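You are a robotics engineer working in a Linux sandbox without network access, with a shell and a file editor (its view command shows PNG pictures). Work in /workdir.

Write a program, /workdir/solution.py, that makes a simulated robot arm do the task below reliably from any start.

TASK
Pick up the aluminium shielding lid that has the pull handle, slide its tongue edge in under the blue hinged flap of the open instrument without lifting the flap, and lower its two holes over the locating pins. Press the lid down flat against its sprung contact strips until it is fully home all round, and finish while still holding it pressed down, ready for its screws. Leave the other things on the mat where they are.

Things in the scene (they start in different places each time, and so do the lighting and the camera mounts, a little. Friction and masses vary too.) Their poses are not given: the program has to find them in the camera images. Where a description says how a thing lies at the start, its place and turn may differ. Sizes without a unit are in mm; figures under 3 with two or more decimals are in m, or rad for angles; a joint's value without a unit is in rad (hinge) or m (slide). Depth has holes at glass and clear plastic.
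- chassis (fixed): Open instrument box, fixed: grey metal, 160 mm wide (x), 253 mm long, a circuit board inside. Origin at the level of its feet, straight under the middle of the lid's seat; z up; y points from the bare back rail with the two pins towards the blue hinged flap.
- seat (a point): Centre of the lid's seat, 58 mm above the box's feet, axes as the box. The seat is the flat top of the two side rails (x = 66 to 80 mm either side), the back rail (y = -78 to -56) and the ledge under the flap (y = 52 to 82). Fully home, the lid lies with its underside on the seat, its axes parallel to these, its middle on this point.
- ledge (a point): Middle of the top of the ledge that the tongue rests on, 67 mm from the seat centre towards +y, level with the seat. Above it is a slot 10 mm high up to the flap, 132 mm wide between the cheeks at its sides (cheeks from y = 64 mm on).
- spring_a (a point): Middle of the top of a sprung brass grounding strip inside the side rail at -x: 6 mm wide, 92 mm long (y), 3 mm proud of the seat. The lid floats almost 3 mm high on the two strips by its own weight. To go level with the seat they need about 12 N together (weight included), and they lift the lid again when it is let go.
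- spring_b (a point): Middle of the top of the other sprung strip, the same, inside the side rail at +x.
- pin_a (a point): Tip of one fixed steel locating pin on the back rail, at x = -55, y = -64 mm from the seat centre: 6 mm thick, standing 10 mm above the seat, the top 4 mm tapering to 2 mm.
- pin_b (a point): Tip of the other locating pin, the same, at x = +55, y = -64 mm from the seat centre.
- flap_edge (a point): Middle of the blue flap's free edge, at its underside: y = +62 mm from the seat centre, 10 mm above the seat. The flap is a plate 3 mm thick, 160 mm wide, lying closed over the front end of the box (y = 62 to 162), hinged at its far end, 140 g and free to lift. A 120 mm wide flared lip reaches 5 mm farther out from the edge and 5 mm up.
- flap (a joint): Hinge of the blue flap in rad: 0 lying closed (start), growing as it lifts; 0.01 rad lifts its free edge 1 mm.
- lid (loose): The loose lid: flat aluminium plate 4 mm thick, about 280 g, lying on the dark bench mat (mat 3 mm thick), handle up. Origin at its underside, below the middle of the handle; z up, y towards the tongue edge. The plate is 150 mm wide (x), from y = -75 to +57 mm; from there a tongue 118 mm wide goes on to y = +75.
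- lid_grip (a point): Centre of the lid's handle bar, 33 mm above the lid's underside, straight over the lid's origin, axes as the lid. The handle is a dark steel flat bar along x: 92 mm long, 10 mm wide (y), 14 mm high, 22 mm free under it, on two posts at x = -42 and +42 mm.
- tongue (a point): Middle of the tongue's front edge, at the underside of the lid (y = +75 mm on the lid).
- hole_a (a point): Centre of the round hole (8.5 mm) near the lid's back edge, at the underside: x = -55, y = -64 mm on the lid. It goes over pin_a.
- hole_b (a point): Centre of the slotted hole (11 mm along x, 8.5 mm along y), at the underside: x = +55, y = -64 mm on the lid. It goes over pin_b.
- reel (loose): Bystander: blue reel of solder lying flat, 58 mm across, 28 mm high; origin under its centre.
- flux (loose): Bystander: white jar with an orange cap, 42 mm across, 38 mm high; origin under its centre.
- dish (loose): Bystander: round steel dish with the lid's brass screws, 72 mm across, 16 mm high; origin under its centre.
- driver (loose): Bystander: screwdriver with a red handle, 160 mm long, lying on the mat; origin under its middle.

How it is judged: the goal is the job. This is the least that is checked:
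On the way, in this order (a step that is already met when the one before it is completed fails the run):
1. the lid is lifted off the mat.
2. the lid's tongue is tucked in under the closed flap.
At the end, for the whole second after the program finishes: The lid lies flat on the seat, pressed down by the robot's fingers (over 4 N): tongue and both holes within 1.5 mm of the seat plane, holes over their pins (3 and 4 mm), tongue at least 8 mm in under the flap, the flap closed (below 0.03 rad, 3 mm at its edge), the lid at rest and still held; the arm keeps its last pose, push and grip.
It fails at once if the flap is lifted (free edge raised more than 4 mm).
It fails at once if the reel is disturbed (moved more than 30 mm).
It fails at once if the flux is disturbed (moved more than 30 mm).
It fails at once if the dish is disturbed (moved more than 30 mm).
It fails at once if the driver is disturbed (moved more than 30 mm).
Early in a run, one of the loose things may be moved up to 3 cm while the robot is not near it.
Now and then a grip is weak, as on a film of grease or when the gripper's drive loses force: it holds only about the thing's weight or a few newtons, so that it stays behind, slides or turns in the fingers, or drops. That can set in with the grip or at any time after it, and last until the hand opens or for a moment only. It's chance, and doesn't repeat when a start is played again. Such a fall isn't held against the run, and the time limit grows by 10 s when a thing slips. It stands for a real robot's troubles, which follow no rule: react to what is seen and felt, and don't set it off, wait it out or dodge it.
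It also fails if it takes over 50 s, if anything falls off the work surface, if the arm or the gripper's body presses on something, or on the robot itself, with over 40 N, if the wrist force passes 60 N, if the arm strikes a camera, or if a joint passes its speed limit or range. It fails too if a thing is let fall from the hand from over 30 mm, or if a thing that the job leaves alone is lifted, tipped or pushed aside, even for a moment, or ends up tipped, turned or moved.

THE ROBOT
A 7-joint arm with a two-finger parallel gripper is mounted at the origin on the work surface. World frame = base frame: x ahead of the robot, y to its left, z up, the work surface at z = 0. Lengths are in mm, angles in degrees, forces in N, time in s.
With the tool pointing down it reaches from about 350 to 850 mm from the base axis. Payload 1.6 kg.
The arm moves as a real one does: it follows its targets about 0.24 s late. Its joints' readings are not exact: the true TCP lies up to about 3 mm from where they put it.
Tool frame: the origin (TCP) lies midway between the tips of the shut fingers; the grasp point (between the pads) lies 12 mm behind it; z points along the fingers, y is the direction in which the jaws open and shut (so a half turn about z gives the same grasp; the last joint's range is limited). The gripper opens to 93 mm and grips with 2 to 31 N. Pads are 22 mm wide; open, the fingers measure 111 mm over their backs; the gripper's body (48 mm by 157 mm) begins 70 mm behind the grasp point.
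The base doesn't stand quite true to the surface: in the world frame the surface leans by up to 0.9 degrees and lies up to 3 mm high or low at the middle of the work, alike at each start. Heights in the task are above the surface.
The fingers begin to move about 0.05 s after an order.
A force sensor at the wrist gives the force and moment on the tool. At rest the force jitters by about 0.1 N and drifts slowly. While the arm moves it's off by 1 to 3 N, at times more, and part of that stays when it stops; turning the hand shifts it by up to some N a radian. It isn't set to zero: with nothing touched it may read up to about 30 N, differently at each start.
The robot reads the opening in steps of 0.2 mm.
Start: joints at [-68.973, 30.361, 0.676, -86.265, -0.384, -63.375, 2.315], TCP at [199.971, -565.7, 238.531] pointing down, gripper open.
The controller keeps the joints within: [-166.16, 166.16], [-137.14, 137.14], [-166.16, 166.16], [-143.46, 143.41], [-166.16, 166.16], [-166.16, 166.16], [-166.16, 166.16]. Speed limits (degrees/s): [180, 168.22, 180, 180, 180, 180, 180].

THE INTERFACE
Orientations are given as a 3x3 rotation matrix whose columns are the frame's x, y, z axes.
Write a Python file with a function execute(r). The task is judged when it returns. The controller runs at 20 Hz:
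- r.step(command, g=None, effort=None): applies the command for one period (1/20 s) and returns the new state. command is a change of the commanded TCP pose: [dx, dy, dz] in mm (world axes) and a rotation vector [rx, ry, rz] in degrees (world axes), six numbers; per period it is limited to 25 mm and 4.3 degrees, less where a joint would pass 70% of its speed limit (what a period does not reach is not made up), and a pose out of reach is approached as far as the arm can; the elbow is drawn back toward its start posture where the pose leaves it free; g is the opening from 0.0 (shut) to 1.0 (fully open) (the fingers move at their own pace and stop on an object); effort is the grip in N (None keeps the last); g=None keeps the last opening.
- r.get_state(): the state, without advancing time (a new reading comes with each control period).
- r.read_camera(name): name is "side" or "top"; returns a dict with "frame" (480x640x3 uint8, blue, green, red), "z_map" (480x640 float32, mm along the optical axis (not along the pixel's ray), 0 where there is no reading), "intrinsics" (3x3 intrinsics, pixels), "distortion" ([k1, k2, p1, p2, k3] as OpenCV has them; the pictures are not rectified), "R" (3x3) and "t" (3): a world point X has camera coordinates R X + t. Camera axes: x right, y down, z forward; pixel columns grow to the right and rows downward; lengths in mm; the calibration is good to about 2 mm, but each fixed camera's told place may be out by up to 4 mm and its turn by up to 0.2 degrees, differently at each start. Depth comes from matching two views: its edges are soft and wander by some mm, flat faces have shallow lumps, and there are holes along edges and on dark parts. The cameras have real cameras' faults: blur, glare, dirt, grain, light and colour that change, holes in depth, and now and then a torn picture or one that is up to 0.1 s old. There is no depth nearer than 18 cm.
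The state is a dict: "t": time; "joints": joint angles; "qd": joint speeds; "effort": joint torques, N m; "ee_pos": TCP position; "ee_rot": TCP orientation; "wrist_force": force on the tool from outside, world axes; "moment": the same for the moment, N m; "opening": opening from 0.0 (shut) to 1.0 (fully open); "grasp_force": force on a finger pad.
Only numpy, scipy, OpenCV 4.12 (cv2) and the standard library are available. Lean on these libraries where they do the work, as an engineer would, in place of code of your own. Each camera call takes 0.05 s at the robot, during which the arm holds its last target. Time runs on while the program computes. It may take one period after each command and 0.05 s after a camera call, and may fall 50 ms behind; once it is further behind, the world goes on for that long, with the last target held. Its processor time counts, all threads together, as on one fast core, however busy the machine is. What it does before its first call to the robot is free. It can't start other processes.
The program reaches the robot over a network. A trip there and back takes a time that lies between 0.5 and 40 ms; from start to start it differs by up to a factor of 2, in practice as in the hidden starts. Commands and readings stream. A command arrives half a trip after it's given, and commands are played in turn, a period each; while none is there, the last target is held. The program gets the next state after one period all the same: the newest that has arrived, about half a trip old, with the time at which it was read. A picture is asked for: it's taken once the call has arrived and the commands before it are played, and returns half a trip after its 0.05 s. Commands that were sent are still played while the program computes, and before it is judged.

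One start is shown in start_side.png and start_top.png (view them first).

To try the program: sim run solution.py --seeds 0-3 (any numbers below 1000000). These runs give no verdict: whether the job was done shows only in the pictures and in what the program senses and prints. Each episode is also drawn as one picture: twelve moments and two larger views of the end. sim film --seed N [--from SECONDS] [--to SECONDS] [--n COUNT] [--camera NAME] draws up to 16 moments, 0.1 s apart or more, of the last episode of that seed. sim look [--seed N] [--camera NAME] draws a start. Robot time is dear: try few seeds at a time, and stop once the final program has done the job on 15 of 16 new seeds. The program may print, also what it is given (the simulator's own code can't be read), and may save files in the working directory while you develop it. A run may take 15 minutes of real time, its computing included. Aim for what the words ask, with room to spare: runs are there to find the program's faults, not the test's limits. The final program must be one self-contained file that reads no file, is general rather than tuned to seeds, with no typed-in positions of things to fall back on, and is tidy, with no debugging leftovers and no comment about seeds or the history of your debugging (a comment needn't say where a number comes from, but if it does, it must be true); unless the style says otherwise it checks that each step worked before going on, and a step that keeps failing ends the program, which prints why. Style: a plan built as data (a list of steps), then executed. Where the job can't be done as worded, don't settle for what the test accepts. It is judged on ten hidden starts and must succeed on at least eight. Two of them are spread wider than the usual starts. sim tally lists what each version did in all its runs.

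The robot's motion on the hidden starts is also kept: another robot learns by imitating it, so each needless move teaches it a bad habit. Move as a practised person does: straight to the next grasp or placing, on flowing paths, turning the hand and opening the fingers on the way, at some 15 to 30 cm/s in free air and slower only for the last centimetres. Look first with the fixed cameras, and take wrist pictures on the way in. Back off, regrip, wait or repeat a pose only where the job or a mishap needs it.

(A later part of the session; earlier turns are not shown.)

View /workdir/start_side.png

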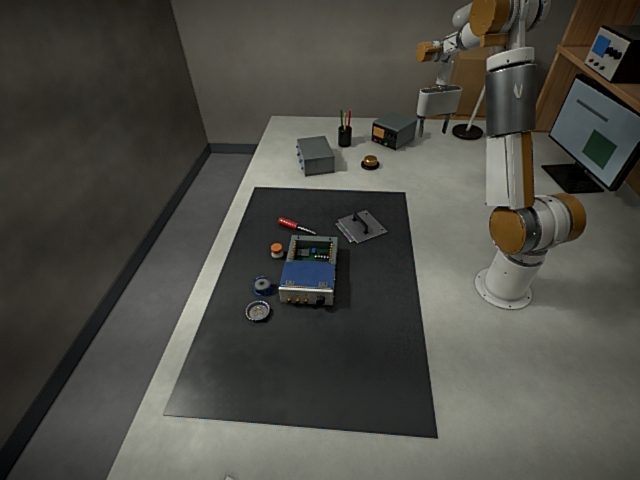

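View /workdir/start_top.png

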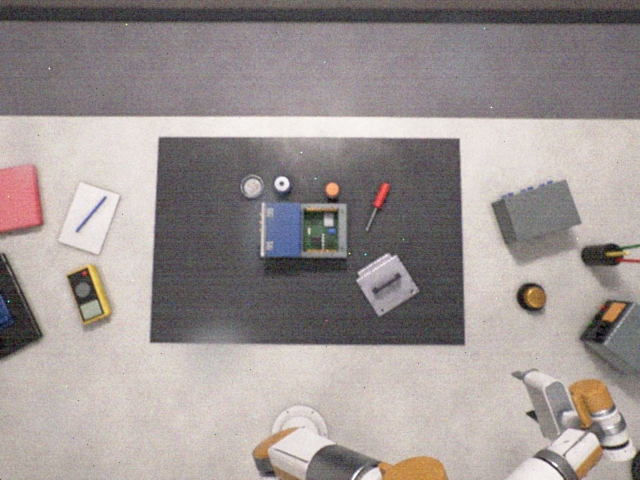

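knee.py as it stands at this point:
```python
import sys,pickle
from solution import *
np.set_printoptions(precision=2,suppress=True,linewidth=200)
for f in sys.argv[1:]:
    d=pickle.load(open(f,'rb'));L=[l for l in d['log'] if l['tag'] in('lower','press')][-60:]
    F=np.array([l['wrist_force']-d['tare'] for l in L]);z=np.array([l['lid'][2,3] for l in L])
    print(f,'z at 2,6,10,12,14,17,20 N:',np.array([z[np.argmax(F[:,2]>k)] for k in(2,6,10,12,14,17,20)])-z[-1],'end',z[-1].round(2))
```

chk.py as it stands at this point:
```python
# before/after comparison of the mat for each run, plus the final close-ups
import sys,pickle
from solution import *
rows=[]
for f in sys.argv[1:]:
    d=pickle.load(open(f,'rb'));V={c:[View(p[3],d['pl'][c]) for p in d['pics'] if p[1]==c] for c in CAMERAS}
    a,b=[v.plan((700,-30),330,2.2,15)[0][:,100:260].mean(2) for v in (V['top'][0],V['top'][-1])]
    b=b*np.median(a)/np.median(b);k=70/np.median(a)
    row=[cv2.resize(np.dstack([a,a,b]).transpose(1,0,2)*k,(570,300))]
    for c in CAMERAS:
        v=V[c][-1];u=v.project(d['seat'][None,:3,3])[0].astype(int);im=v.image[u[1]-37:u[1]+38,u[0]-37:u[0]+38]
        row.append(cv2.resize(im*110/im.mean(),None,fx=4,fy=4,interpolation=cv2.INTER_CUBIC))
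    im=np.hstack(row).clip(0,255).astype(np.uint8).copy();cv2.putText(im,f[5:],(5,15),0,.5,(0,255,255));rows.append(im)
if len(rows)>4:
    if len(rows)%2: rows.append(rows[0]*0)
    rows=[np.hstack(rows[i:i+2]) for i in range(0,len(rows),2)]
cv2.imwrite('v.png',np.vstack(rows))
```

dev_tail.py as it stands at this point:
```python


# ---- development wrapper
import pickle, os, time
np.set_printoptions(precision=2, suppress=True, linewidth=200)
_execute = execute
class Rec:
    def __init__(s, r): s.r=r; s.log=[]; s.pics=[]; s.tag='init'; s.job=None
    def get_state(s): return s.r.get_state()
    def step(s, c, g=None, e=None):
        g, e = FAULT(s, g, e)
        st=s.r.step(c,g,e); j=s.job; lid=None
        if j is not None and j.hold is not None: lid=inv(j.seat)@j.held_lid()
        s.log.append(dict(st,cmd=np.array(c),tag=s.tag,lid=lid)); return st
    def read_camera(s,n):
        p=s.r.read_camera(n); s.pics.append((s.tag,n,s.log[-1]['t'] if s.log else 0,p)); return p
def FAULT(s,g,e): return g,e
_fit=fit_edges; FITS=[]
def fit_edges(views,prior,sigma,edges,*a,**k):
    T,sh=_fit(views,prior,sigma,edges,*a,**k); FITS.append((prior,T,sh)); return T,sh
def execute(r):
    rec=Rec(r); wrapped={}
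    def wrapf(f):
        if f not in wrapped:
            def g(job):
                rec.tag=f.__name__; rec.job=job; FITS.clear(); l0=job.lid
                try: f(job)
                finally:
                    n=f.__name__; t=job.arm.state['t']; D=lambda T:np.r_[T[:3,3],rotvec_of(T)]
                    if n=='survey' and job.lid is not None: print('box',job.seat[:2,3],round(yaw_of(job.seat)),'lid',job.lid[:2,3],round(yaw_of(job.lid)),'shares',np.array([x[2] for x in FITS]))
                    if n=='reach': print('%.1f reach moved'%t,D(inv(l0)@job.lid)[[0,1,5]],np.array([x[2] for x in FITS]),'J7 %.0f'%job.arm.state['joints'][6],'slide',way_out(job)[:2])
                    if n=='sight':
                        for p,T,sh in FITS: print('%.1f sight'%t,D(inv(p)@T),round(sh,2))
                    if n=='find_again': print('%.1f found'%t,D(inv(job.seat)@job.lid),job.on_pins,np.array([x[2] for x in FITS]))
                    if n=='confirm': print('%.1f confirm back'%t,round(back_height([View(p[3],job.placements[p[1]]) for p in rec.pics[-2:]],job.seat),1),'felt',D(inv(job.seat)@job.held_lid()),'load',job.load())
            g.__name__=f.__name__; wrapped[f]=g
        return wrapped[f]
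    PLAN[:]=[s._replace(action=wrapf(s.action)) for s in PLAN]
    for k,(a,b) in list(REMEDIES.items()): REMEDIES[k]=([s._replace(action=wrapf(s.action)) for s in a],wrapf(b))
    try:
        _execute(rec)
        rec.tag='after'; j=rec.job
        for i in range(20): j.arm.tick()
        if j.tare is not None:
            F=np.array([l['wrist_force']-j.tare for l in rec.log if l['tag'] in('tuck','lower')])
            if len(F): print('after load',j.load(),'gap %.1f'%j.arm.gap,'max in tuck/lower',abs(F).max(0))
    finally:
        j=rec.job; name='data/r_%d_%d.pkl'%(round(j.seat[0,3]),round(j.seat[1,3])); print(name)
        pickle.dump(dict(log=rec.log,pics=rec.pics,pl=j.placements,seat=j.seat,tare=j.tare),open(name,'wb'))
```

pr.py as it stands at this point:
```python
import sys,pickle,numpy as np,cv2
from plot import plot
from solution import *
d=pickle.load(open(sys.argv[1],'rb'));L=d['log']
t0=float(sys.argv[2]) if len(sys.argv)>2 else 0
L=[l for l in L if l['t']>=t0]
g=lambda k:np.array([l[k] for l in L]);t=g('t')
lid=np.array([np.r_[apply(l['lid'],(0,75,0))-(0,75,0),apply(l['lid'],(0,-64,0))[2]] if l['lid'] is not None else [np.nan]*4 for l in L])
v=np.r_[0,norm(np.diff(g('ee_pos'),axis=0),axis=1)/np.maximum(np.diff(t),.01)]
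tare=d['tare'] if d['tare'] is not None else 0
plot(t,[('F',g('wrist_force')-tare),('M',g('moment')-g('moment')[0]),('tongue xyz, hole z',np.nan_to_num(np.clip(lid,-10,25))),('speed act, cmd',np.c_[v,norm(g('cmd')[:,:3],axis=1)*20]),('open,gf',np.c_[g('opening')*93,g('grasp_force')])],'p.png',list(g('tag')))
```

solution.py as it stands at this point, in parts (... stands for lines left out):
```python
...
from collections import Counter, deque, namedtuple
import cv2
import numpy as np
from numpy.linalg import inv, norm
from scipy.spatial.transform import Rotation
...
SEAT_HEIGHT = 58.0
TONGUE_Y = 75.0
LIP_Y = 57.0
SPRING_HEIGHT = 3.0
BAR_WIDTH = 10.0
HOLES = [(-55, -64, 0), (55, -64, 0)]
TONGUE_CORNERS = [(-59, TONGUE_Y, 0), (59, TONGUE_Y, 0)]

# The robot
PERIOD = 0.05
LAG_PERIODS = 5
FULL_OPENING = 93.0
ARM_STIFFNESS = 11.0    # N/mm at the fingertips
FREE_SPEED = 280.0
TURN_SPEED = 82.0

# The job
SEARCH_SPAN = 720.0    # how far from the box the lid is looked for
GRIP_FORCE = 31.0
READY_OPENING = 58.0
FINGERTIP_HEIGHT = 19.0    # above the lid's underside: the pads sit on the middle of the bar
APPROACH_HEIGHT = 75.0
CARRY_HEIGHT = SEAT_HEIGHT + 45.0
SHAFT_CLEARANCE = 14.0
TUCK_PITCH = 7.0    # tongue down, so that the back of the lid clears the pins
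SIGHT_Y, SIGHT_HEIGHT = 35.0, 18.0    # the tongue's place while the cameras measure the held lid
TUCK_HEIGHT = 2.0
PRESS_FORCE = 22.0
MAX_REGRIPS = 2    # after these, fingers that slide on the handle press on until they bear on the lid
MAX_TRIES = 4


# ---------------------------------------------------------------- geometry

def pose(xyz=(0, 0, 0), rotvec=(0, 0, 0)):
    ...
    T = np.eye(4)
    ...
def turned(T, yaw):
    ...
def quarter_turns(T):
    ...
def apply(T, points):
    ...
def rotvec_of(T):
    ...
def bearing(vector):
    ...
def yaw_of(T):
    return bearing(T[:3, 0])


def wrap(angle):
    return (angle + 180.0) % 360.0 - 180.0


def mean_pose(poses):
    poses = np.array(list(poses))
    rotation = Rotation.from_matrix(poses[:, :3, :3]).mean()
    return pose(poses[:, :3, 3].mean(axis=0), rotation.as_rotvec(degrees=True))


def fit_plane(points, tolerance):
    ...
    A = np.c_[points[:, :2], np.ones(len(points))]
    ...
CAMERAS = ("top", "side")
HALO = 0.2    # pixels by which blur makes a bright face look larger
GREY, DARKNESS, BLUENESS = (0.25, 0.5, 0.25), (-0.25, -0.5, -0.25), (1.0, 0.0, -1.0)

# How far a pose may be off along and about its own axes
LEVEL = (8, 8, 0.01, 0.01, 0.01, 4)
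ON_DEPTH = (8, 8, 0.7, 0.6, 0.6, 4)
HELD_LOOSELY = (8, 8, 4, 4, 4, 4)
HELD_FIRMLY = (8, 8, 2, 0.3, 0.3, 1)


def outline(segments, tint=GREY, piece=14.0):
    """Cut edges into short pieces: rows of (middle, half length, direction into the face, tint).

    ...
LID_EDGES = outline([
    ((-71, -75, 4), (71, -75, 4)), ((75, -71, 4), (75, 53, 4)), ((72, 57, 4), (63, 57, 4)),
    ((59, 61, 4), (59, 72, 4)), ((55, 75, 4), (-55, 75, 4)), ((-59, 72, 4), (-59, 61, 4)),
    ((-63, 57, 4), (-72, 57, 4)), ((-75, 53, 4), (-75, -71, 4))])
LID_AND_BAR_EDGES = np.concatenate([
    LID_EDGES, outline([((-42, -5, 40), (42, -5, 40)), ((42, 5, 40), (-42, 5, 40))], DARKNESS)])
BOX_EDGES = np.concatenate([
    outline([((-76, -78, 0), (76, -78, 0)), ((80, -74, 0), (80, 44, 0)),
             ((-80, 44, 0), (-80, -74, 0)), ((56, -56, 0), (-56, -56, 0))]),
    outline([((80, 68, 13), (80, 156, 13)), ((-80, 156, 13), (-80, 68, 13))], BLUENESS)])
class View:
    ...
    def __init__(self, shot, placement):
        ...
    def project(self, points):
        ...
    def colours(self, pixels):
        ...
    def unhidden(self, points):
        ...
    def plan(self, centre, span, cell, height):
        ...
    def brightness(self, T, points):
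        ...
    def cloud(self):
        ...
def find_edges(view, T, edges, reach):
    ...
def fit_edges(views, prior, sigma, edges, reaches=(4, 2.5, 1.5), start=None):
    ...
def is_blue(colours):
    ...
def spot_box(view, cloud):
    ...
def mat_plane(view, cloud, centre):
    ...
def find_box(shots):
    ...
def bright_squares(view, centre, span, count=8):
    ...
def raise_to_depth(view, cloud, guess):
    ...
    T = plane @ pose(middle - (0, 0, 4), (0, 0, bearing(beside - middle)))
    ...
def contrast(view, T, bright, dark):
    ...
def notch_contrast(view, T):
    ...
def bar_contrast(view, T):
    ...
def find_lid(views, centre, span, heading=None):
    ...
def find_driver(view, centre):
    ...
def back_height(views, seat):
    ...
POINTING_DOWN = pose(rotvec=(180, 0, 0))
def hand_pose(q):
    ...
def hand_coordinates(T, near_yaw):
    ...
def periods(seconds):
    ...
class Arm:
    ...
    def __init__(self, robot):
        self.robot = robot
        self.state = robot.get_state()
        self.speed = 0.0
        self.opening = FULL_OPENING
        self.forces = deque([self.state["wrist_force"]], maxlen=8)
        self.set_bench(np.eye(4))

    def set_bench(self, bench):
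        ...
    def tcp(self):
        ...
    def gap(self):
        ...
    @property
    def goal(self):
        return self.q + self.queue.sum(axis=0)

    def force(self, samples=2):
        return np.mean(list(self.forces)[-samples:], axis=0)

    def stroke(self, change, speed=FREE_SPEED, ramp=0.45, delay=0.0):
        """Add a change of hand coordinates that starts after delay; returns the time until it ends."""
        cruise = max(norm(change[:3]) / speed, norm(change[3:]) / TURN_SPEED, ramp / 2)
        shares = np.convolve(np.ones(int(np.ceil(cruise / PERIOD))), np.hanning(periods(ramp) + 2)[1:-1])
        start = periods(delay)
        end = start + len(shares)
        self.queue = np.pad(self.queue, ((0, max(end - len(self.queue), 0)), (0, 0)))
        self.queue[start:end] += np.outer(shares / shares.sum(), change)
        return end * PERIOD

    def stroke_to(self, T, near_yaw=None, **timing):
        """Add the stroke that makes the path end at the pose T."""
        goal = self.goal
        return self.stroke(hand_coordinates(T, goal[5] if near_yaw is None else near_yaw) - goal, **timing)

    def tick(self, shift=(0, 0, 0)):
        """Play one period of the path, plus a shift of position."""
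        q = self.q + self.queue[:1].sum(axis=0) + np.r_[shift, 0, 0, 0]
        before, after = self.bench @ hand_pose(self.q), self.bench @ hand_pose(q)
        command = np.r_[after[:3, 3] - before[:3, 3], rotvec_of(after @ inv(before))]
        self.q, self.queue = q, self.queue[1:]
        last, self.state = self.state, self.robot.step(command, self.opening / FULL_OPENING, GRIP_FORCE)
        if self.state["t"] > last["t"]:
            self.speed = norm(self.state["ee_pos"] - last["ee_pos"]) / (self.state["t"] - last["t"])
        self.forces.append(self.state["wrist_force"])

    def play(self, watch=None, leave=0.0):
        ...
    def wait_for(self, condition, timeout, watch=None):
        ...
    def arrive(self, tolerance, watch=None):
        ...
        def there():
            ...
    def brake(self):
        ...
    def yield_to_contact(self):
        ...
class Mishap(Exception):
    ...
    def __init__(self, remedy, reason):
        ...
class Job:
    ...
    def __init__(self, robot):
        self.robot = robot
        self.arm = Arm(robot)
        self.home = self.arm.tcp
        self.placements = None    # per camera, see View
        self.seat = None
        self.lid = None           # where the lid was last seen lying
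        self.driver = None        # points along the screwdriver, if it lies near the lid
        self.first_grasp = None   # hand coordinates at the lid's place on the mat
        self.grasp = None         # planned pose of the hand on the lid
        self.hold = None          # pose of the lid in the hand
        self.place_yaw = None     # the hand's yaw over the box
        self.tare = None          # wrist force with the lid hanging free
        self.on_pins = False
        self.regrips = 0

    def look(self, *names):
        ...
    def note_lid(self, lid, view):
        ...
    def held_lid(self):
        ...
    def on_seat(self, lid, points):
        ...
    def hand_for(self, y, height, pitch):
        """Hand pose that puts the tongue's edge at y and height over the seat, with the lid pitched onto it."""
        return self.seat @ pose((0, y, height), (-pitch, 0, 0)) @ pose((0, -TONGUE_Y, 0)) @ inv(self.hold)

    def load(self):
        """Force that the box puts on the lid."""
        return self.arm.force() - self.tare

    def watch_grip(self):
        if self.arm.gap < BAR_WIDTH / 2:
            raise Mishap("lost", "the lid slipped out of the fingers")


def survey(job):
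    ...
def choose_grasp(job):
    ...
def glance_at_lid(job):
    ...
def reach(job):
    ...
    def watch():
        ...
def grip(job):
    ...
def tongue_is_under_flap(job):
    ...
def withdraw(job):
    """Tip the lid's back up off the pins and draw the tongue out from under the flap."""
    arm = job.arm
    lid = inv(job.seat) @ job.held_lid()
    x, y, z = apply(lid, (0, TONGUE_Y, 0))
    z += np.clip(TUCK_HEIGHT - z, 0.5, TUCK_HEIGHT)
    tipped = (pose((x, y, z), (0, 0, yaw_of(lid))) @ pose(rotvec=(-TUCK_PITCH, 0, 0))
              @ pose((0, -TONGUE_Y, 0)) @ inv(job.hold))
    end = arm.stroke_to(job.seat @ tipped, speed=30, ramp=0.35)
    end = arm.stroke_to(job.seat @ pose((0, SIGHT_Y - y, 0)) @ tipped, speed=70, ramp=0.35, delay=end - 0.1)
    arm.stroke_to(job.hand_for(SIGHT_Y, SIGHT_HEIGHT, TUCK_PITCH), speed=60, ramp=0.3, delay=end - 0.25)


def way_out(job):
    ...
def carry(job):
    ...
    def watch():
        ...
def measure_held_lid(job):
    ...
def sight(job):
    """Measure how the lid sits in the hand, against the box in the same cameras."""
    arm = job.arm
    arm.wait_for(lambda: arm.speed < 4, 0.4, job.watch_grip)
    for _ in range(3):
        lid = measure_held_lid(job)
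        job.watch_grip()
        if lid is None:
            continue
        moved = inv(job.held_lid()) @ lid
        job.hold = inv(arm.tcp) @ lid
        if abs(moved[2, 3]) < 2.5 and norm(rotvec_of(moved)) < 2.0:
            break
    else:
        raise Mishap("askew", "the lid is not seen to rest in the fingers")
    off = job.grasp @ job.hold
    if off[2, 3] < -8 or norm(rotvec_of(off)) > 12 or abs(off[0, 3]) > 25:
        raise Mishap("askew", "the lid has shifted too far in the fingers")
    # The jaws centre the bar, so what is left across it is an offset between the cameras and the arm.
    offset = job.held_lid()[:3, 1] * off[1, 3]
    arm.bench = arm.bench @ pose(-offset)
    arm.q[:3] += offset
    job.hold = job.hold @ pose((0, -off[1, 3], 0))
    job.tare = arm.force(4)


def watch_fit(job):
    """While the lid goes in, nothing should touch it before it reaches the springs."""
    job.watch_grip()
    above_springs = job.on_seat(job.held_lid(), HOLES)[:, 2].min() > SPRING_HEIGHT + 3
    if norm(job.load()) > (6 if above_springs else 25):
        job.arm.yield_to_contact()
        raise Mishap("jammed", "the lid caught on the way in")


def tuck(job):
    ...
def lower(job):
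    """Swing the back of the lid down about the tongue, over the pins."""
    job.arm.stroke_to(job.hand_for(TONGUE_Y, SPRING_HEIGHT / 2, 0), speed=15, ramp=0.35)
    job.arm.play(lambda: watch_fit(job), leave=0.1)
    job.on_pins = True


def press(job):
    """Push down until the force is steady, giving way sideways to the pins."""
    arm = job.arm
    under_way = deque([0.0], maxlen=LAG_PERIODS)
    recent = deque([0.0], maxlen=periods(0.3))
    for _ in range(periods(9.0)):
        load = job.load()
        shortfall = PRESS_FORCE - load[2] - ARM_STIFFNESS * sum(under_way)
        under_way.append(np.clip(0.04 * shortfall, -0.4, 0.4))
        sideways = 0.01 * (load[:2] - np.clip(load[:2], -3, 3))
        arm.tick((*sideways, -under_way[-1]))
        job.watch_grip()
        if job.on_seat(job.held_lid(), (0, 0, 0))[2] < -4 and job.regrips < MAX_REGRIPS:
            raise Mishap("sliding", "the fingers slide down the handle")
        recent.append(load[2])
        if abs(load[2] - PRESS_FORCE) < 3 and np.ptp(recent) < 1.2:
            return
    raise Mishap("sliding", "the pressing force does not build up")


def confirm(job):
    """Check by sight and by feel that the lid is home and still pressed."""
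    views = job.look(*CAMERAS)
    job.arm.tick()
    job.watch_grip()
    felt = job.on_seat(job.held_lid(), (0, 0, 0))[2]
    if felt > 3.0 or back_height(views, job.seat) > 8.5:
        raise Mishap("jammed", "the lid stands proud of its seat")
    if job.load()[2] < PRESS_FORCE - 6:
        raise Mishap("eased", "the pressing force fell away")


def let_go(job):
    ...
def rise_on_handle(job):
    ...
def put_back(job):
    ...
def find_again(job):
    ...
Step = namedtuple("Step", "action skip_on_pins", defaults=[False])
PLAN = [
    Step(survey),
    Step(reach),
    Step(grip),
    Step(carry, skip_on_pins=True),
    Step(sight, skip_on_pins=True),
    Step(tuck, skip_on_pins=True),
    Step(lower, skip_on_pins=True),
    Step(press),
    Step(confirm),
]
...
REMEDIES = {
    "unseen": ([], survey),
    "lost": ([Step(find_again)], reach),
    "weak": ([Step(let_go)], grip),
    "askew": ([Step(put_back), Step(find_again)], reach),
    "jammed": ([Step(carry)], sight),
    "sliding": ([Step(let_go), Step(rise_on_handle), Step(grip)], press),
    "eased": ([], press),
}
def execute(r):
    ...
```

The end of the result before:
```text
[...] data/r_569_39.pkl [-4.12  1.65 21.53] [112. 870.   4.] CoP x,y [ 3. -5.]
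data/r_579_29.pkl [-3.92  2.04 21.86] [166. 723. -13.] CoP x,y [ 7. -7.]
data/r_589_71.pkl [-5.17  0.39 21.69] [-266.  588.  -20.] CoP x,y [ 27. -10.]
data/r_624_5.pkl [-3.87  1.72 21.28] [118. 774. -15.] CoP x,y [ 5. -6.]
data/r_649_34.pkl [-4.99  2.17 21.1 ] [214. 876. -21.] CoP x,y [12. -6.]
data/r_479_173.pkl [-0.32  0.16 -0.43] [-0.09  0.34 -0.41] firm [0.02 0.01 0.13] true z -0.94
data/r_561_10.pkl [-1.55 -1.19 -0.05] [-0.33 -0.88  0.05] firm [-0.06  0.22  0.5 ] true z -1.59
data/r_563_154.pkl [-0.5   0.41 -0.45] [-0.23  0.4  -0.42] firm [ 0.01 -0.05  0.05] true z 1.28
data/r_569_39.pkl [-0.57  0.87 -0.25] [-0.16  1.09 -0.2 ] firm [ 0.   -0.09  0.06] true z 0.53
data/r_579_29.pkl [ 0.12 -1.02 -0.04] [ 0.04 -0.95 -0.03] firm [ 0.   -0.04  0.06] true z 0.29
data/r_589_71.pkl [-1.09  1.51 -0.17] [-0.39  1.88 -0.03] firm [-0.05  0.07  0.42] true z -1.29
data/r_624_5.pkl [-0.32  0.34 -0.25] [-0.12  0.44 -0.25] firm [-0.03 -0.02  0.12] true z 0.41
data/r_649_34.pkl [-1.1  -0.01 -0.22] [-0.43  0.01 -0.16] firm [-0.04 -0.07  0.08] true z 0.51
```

```bash
cd /workdir; cp solution.py v1.py; python3 - <<'E'
s=open('solution.py').read()
def rep(a,b,n=1):
    global s
    assert s.count(a)==n,(s.count(a),a)
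    s=s.replace(a,b)
def between(a,b,new):
    global s
    i=s.index(a);j=s.index(b,i);s=s[:i]+new+s[j:]
rep("HELD_LOOSELY = (8, 8, 4, 4, 4, 4)","HELD_LOOSELY = (8, 8, 4, 0.5, 4, 4)    # flat pads let the bar slide and roll, but hardly pitch")
rep("FREE_SPEED =","SENSOR_DISTANCE = 175.0    # about how far behind the fingertips the wrist moment is read\nFREE_SPEED =")
rep('''def mean_pose''','''def excess(values, limit):
    return values - np.clip(values, -limit, limit)


def mean_pose''')
rep('''        self.forces = deque([self.state["wrist_force"]], maxlen=8)
''','''        self.forces = deque([self.state["wrist_force"]], maxlen=8)
        self.moments = deque([self.state["moment"]], maxlen=3)
''')
rep('''        self.forces.append(self.state["wrist_force"])
''','''        self.forces.append(self.state["wrist_force"])
        self.moments.append(self.state["moment"])
''')
rep('''    def stroke(self, change''','''    def moment(self):
        """In N mm."""
        return 1000 * np.mean(self.moments, axis=0)

    def stroke(self, change''')
rep('''    def tick(self, shift=(0, 0, 0)):
        """Play one period of the path, plus a shift of position."""
        q = self.q + self.queue[:1].sum(axis=0) + np.r_[shift, 0, 0, 0]''','''    def tick(self, shift=(0, 0, 0), lean=(0, 0)):
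        """Play one period of the path, plus a change of position and lean."""
        q = self.q + self.queue[:1].sum(axis=0) + np.r_[shift, lean, 0]''')
rep('''        self.tare = None          # wrist force with the lid hanging free
''','''        self.tare = None          # wrist force with the lid hanging free
        self.moment_tare = None
''')
rep('''    job.tare = arm.force(4)
''','''    job.tare, job.moment_tare = arm.force(4), arm.moment()
''')
rep('''    def watch_grip(self):''','''    def tipping(self):
        """Moment that the box puts on the lid, about the level axes through the lid's middle."""
        lever = self.held_lid()[:3, 3] - apply(self.arm.tcp, (0, 0, -SENSOR_DISTANCE))
        return (self.arm.moment() - self.moment_tare - np.cross(lever, self.load()))[:2]

    def watch_grip(self):''')
rep('''"""While the lid goes in, nothing should touch it before it reaches the springs."""''','''"""While the lid goes in, it should at most brush the box before it reaches the springs."""''')
rep("(6 if above_springs else 25)","(9 if above_springs else 28)")
rep("felt > 3.0","felt > 3.5")
between('def press(job)','def confirm','''def press(job):
    """Push down until the force is steady and even, giving way to the pins and rocking flat onto the seat."""
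    arm = job.arm
    under_way = deque([0.0], maxlen=LAG_PERIODS)
    recent = deque([0.0], maxlen=periods(0.3))
    for _ in range(periods(9.0)):
        load, tipping = job.load(), job.tipping()
        shortfall = PRESS_FORCE - load[2] - ARM_STIFFNESS * sum(under_way)
        under_way.append(np.clip(0.04 * shortfall, -0.4, 0.4))
        arm.tick((*0.012 * excess(load[:2], 2), -under_way[-1]), np.clip(2e-4 * excess(tipping, 200), -0.06, 0.06))
        job.watch_grip()
        if job.on_seat(job.held_lid(), (0, 0, 0))[2] < -4 and job.regrips < MAX_REGRIPS:
            raise Mishap("sliding", "the fingers slide down the handle")
        recent.append(load[2])
        steady = abs(load[2] - PRESS_FORCE) < 3 and np.ptp(recent) < 1.2
        if steady and abs(tipping).max() < PRESS_OFF_CENTRE * load[2]:
            return
        if norm(rotvec_of(inv(job.seat) @ job.held_lid())) > 3.5:
            raise Mishap("jammed", "the lid rides on the pins")
    if load[2] < PRESS_FORCE - 6:
        raise Mishap("sliding", "the pressing force does not build up")
    raise Mishap("jammed", "the lid does not settle flat")


''')
rep("MAX_REGRIPS = 2 ","PRESS_OFF_CENTRE = 18.0    # how far from the lid's middle the seat may push back\nMAX_REGRIPS = 2 ")
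open('solution.py','w').write(s)
s=open('dev_tail.py').read()
s=s.replace("print('after load',j.load(),","print('after load',j.load(),'CoP',j.tipping()/j.load()[2],")
s=s.replace("tag=s.tag,lid=lid","tag=s.tag,lid=lid,tip=j.tipping() if j is not None and j.tare is not None else np.zeros(2)")
open('dev_tail.py','w').write(s)
s=open('pr.py').read().replace("('M',g('moment')-g('moment')[0])","('tip',g('tip'))").replace("('open,gf',np.c_[g('opening')*93,g('grasp_force')])","('rot',np.clip([rotvec_of(l['lid']) for l in L],-3,3))")
open('pr.py','w').write(s)
E
cat > fault3.py <<'E'

_sight=sight
def sight2(job):
    _sight(job)
    if abs(job.seat[0,3]-479)<5: job.hold=job.hold@pose((0,75,0))@pose(rotvec=(1.2,1.5,0))@pose((0,-75,0)); print('INJECT tilt')
    if abs(job.seat[0,3]-563)<5 and not hasattr(job,'once'): job.once=1; job.hold=job.hold@pose((5,0,0)); print('INJECT pin miss')
sight2.__name__='sight'
PLAN[4]=Step(sight2,True); REMEDIES['jammed']=([Step(carry)],sight2)
E
cat solution.py dev_tail.py fault3.py > devf.py; rm data/r_*; sim run devf.py --seeds 100,104,105; python3 knee.py data/r_*; python3 pr.py data/r_479_173.pkl 6.5
```

View /workdir/p.png

```text
seed 100: ran (12.89 s, 0.05 s of it while the program computed)
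  peaks (forces smoothed over 0.04 s; joint_speed as a share of its limit): {'wrist_N': 22.34, 'joint_speed': 0.35}
  printed:
    box [479.17 173.42] -16 lid [ 462.12 -298.4 ] 38 shares [1.   0.94 1.   1.  ]
    2.9 reach moved [ 2.4  -1.72 -0.08] [1.] J7 -55 slide [0. 0.]
    INJECT tilt
    6.5 sight [-0.31 -4.51 -1.4  -0.2   0.14 -0.37] 0.9
    6.5 sight [-0.32 -4.55 -1.33 -0.1   0.02 -0.33] 0.9
    10.6 confirm back 2.9 felt [ 0.7  -0.21 -0.66  0.43  0.4   0.03] load [-2.88 -0.62 23.78]
    The lid is home and held down with 24 N.
    after load [-2.72 -1.08 22.88] CoP [8.49 9.89] gap 9.9 max in tuck/lower [0.6  1.18 3.49]
    data/r_479_173.pkl
seed 104: ran (12.08 s)
  peaks (forces smoothed over 0.04 s; joint_speed as a share of its limit): {'wrist_N': 18.85, 'joint_speed': 0.17}
  printed:
    box [588.94  70.9 ] -13 lid [ 554.41 -313.73] -78 shares [1.   0.74 0.9  1.  ]
    3.0 reach moved [-0.37  0.05 -0.02] [1.] J7 51 slide [-0.  0.]
    6.3 sight [-2.12 -0.13  0.3  -0.62  0.66 -0.2 ] 0.98
    6.3 sight [-2.18 -0.11  0.45 -0.38  0.18 -0.15] 0.97
    9.8 confirm back 3.4 felt [ 0.87 -0.06  1.9  -0.29 -0.28 -0.01] load [-3.98  0.8  21.23]
    The lid is home and held down with 21 N.
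    after load [-3.92  0.77 21.51] CoP [-7.68  1.8 ] gap 9.9 max in tuck/lower [1.27 0.7  5.67]
    data/r_589_71.pkl
seed 105: ran (13.44 s, 0.05 s of it while the program computed)
  peaks (forces smoothed over 0.04 s; joint_speed as a share of its limit): {'wrist_N': 19.23, 'joint_speed': 0.21}
  printed:
    box [562.77 153.83] 0 lid [ 540.6  -307.18] 9 shares [1.   0.98 1.   1.  ]
    3.1 reach moved [14.76 18.64 -0.09] [0.95] J7 -25 slide [-0. -0.]
    INJECT pin miss
    6.6 sight [ 0.09  0.95 -1.79 -0.29  0.41 -0.44] 1.0
    6.6 sight [ 0.09  0.97 -1.68 -0.15  0.07 -0.4 ] 1.0
    11.1 confirm back 2.5 felt [ 3.54 -1.07 -1.25 -0.2  -0.27  0.07] load [-0.04 -1.87 21.42]
    The lid is home and held down with 21 N.
    after load [-0.43 -1.89 21.95] CoP [1.02 9.55] gap 9.9 max in tuck/lower [0.87 1.03 7.71]
    data/r_563_154.pkl
seed 100 drawn, picture: /workdir/pics/film_40_100.png
seed 104 drawn, picture: /workdir/pics/film_40_104.png
seed 105 drawn, picture: /workdir/pics/film_40_105.png
3 run
data/r_479_173.pkl z at 2,6,10,12,14,17,20 N: [11.76  2.98  1.59  0.97  0.52  0.1   0.03] end -0.67
data/r_563_154.pkl z at 2,6,10,12,14,17,20 N: [6.77 6.27 5.76 0.5  0.2  0.03 0.  ] end -1.25
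data/r_589_71.pkl z at 2,6,10,12,14,17,20 N: [6.67 2.88 0.92 0.18 0.08 0.01 0.  ] end 1.89
```

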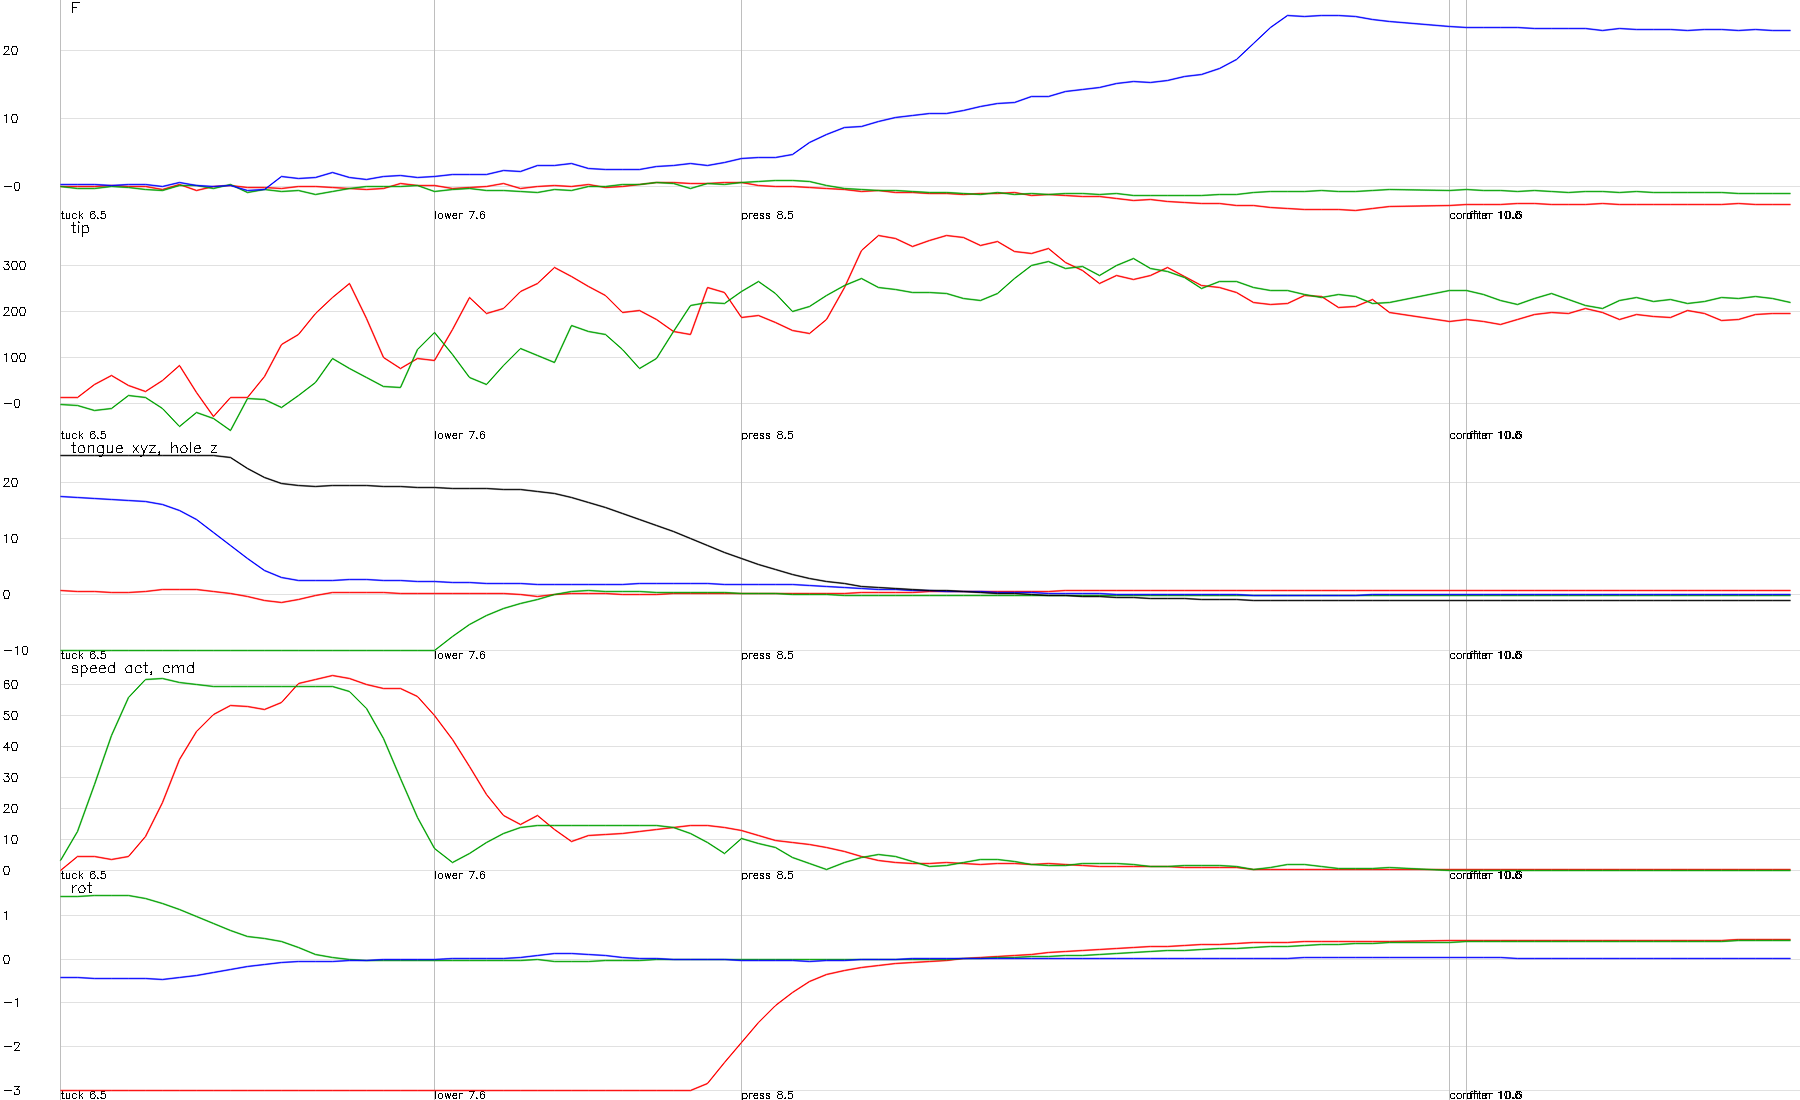

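```bash
cd /workdir; python3 - <<'E'
s=open('solution.py').read()
for a,b in(("TUCK_HEIGHT = 2.0","TUCK_HEIGHT = 2.5"),("inv(job.seat) @ job.held_lid())) > 3.5","inv(job.seat) @ hand_pose(arm.q) @ job.hold)) > 3.5"),("np.clip(TUCK_HEIGHT - z, 0.5, TUCK_HEIGHT)","np.clip(TUCK_HEIGHT - z, 0.5, 2.0)")):
    assert s.count(a)==1; s=s.replace(a,b)
open('solution.py','w').write(s)
E
awk 'length>120{print FNR}' solution.py; md5sum solution.py; rm -f data/r_*; cat solution.py dev_tail.py > dev.py; sim run dev.py --seeds 200-203 | grep -v drawn; sim run dev.py --seeds 204-207| grep -v drawn; python3 knee.py data/r_*; python3 chk.py data/r_*
```

View /workdir/v.png

```text
4746255cbe31e5805fa08e023748a857  solution.py
seed 200: ran (13.86 s, 0.12 s of it while the program computed)
  peaks (forces smoothed over 0.04 s; joint_speed as a share of its limit): {'wrist_N': 18.55, 'joint_speed': 0.51}
  printed:
    box [589.2  134.11] -11 lid [ 503.55 -261.73] 129 shares [1.   0.83 0.88 1.  ]
    3.9 reach moved [-0.41  1.98 -0.09] [0.97] J7 -133 slide [ 0. -0.]
    7.7 sight [-6.56 -1.47 -1.21 -0.02  0.23 -0.21] 1.0
    7.7 sight [-6.56 -1.45 -1.09 -0.03  0.04 -0.18] 0.98
    11.6 confirm back 3.6 felt [ 1.04 -0.02  0.15  0.02 -0.16  0.01] load [-4.13 -0.73 20.19]
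    The lid is home and held down with 20 N.
    after load [-4.18 -0.62 20.49] CoP [-5.92 -7.92] gap 9.9 max in tuck/lower [1.35 0.78 2.15]
    data/r_589_134.pkl
seed 201: ran (12.42 s, 0.34 s of it while the program computed)
  peaks (forces smoothed over 0.04 s; joint_speed as a share of its limit): {'wrist_N': 19.47, 'joint_speed': 0.24}
  printed:
    box [557.85  29.15] 3 lid [ 419.91 -370.74] 17 shares [1.   0.94 1.   1.  ]
    2.9 reach moved [-0.85 -1.55 -0.3 ] [1.] J7 -45 slide [0. 0.]
    6.4 sight [-0.63  0.25 -0.53 -0.11  0.32 -0.27] 0.94
    6.4 sight [-0.65  0.26 -0.5  -0.06  0.05 -0.23] 0.94
    10.1 confirm back 4.1 felt [ 0.62 -0.3  -0.09 -0.25 -0.12  0.01] load [-3.    1.08 21.43]
    The lid is home and held down with 21 N.
    after load [-3.52  1.17 22.17] CoP [-8.    2.79] gap 9.9 max in tuck/lower [0.52 0.66 0.75]
    data/r_558_29.pkl
seed 202: ran (14.13 s, 1.35 s of it while the program computed)
  peaks (forces smoothed over 0.04 s; joint_speed as a share of its limit): {'wrist_N': 18.67, 'joint_speed': 0.41}
  printed:
    box [485.65  83.97] 6 lid [ 390.5  -310.01] 63 shares [1.   0.81 1.   1.  ]
    4.4 reach moved [0.41 1.86 0.04] [1.] J7 -83 slide [0. 0.]
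    8.0 sight [-4.93  2.29 -1.78  0.07 -2.35  0.01] 0.93
    8.0 sight [ 0.66 -0.09  0.56 -0.18  1.15  0.09] 0.96
    8.0 sight [ 0.58 -0.02  0.12  0.    0.09  0.05] 0.93
    11.8 confirm back 2.2 felt [ 1.05 -0.28 -1.28 -0.12 -1.49 -0.01] load [-2.77 -0.84 21.29]
    The lid is home and held down with 21 N.
    after load [-2.71  0.41 21.3 ] CoP [-6.16 -4.31] gap 9.9 max in tuck/lower [1.18 2.72 2.91]
    data/r_486_84.pkl
seed 203: ran (12.99 s, 0.52 s of it while the program computed)
  peaks (forces smoothed over 0.04 s; joint_speed as a share of its limit): {'wrist_N': 19.62, 'joint_speed': 0.25}
  printed:
    box [597.25 -16.65] -9 lid [ 530.6  -298.42] -105 shares [1.   0.77 0.82 1.  ]
    3.6 reach moved [-6.98 18.69 -0.5 ] [0.53 1.  ] J7 76 slide [0. 0.]
    6.8 sight [-2.34  0.37 -0.44 -0.03 -0.45 -0.27] 0.95
    6.8 sight [-2.33  0.4  -0.49  0.04 -0.09 -0.26] 0.97
    10.7 confirm back 2.7 felt [ 0.71 -0.11 -0.07 -0.03 -0.17 -0.  ] load [-3.89  1.64 20.82]
    The lid is home and held down with 21 N.
    after load [-4.05  1.65 21.32] CoP [-8.89 -4.12] gap 9.9 max in tuck/lower [0.79 0.67 0.86]
    data/r_597_-17.pkl
4 run
seed 204: ran (12.53 s, 0.19 s of it while the program computed)
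  peaks (forces smoothed over 0.04 s; joint_speed as a share of its limit): {'wrist_N': 18.86, 'joint_speed': 0.25}
  printed:
    box [500.6  211.63] -9 lid [ 404.25 -226.23] 1 shares [0.96 1.   1.   1.  ]
    3.1 reach moved [-1.32 -1.59 -0.12] [1.] J7 -20 slide [0. 0.]
    6.5 sight [ 0.76 -3.8  -2.01 -0.36  0.46 -0.18] 1.0
    6.5 sight [ 0.72 -3.8  -1.86 -0.25  0.1  -0.15] 1.0
    10.2 confirm back 2.4 felt [ 0.66  0.28 -0.1  -0.07 -0.15  0.  ] load [-3.65 -0.12 21.64]
    The lid is home and held down with 22 N.
    after load [-3.56 -0.12 21.85] CoP [-8.26  6.43] gap 9.9 max in tuck/lower [0.84 1.07 0.42]
    data/r_501_212.pkl
seed 205: ran (13.19 s, 0.29 s of it while the program computed)
  peaks (forces smoothed over 0.04 s; joint_speed as a share of its limit): {'wrist_N': 18.87, 'joint_speed': 0.48}
  printed:
    box [546.84 138.39] -11 lid [ 482.4  -314.35] -171 shares [1.   1.   0.8  0.95]
    3.1 reach moved [  5.11 -18.32  -0.09] [1.] J7 128 slide [-0.  0.]
    7.1 sight [ 0.64  2.23  0.46 -0.29 -0.62 -0.38] 0.99
    7.1 sight [ 0.67  2.33  0.35 -0.08 -0.1  -0.35] 0.99
    10.9 confirm back 3.9 felt [ 0.7  -0.01 -0.43 -0.13 -0.18 -0.01] load [-4.04  0.64 21.2 ]
    The lid is home and held down with 21 N.
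    after load [-3.77  0.7  21.18] CoP [-10.28  -0.55] gap 9.9 max in tuck/lower [0.9  0.57 0.85]
    data/r_547_138.pkl
seed 206: ran (12.84 s, 0.08 s of it while the program computed)
  peaks (forces smoothed over 0.04 s; joint_speed as a share of its limit): {'wrist_N': 19.11, 'joint_speed': 0.19}
  printed:
    box [493.73  87.49] -6 lid [ 603.62 -257.4 ] -28 shares [0.98 1.   0.9  1.  ]
    3.4 reach moved [15.34 12.22 -0.34] [0.97] J7 15 slide [ -7.47 -13.56]
    7.0 sight [ 0.43 -0.16 -1.56 -0.18 -0.23 -0.19] 0.97
    7.0 sight [ 0.44 -0.14 -1.55 -0.09 -0.04 -0.2 ] 0.97
    10.5 confirm back 3.1 felt [ 0.7   0.11  0.16 -0.04 -0.17  0.01] load [-3.51  1.11 21.91]
    The lid is home and held down with 22 N.
    after load [-3.37  1.13 21.63] CoP [-9.5  -2.02] gap 9.9 max in tuck/lower [1.01 0.8  2.36]
    data/r_494_87.pkl
seed 207: ran (14.38 s, 0.11 s of it while the program computed)
  peaks (forces smoothed over 0.04 s; joint_speed as a share of its limit): {'wrist_N': 18.41, 'joint_speed': 0.45}
  printed:
    box [537.66  12.58] 3 lid [ 596.04 -218.25] 143 shares [1.   0.79 0.9  1.  ]
    4.2 reach moved [-13.71   8.51  -0.3 ] [0.62 0.64 0.9 ] J7 -142 slide [-8.13  6.08]
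    8.2 sight [-3.82  0.69 -2.13 -0.25 -0.01 -0.03] 1.0
    8.2 sight [-3.83  0.71 -2.   -0.12 -0.01 -0.03] 1.0
    12.1 confirm back 3.3 felt [ 0.48 -0.25 -0.99 -0.04 -0.34  0.01] load [-4.38 -0.04 20.54]
    The lid is home and held down with 21 N.
    after load [-4.28  0.03 20.98] CoP [-7.61 -6.56] gap 9.9 max in tuck/lower [0.59 0.76 0.51]
    data/r_538_13.pkl
4 run
data/r_486_84.pkl z at 2,6,10,12,14,17,20 N: [7.17 2.34 1.66 1.43 1.12 0.47 0.04] end -1.27
data/r_494_87.pkl z at 2,6,10,12,14,17,20 N: [4.94 2.05 0.83 0.1  0.1  0.01 0.  ] end 0.16
data/r_501_212.pkl z at 2,6,10,12,14,17,20 N: [4.38 2.29 0.69 0.13 0.04 0.02 0.  ] end -0.1
data/r_538_13.pkl z at 2,6,10,12,14,17,20 N: [3.27 1.99 0.74 0.38 0.24 0.03 0.01] end -0.98
data/r_547_138.pkl z at 2,6,10,12,14,17,20 N: [ 4.08  2.29  0.62  0.07  0.07  0.01 -0.  ] end -0.43
data/r_558_29.pkl z at 2,6,10,12,14,17,20 N: [4.45 2.   0.61 0.08 0.08 0.01 0.  ] end -0.09
data/r_589_134.pkl z at 2,6,10,12,14,17,20 N: [4.85 2.14 0.61 0.24 0.08 0.02 0.  ] end 0.16
data/r_597_-17.pkl z at 2,6,10,12,14,17,20 N: [ 3.96  2.1   0.67  0.09  0.02  0.01 -0.  ] end -0.07
```

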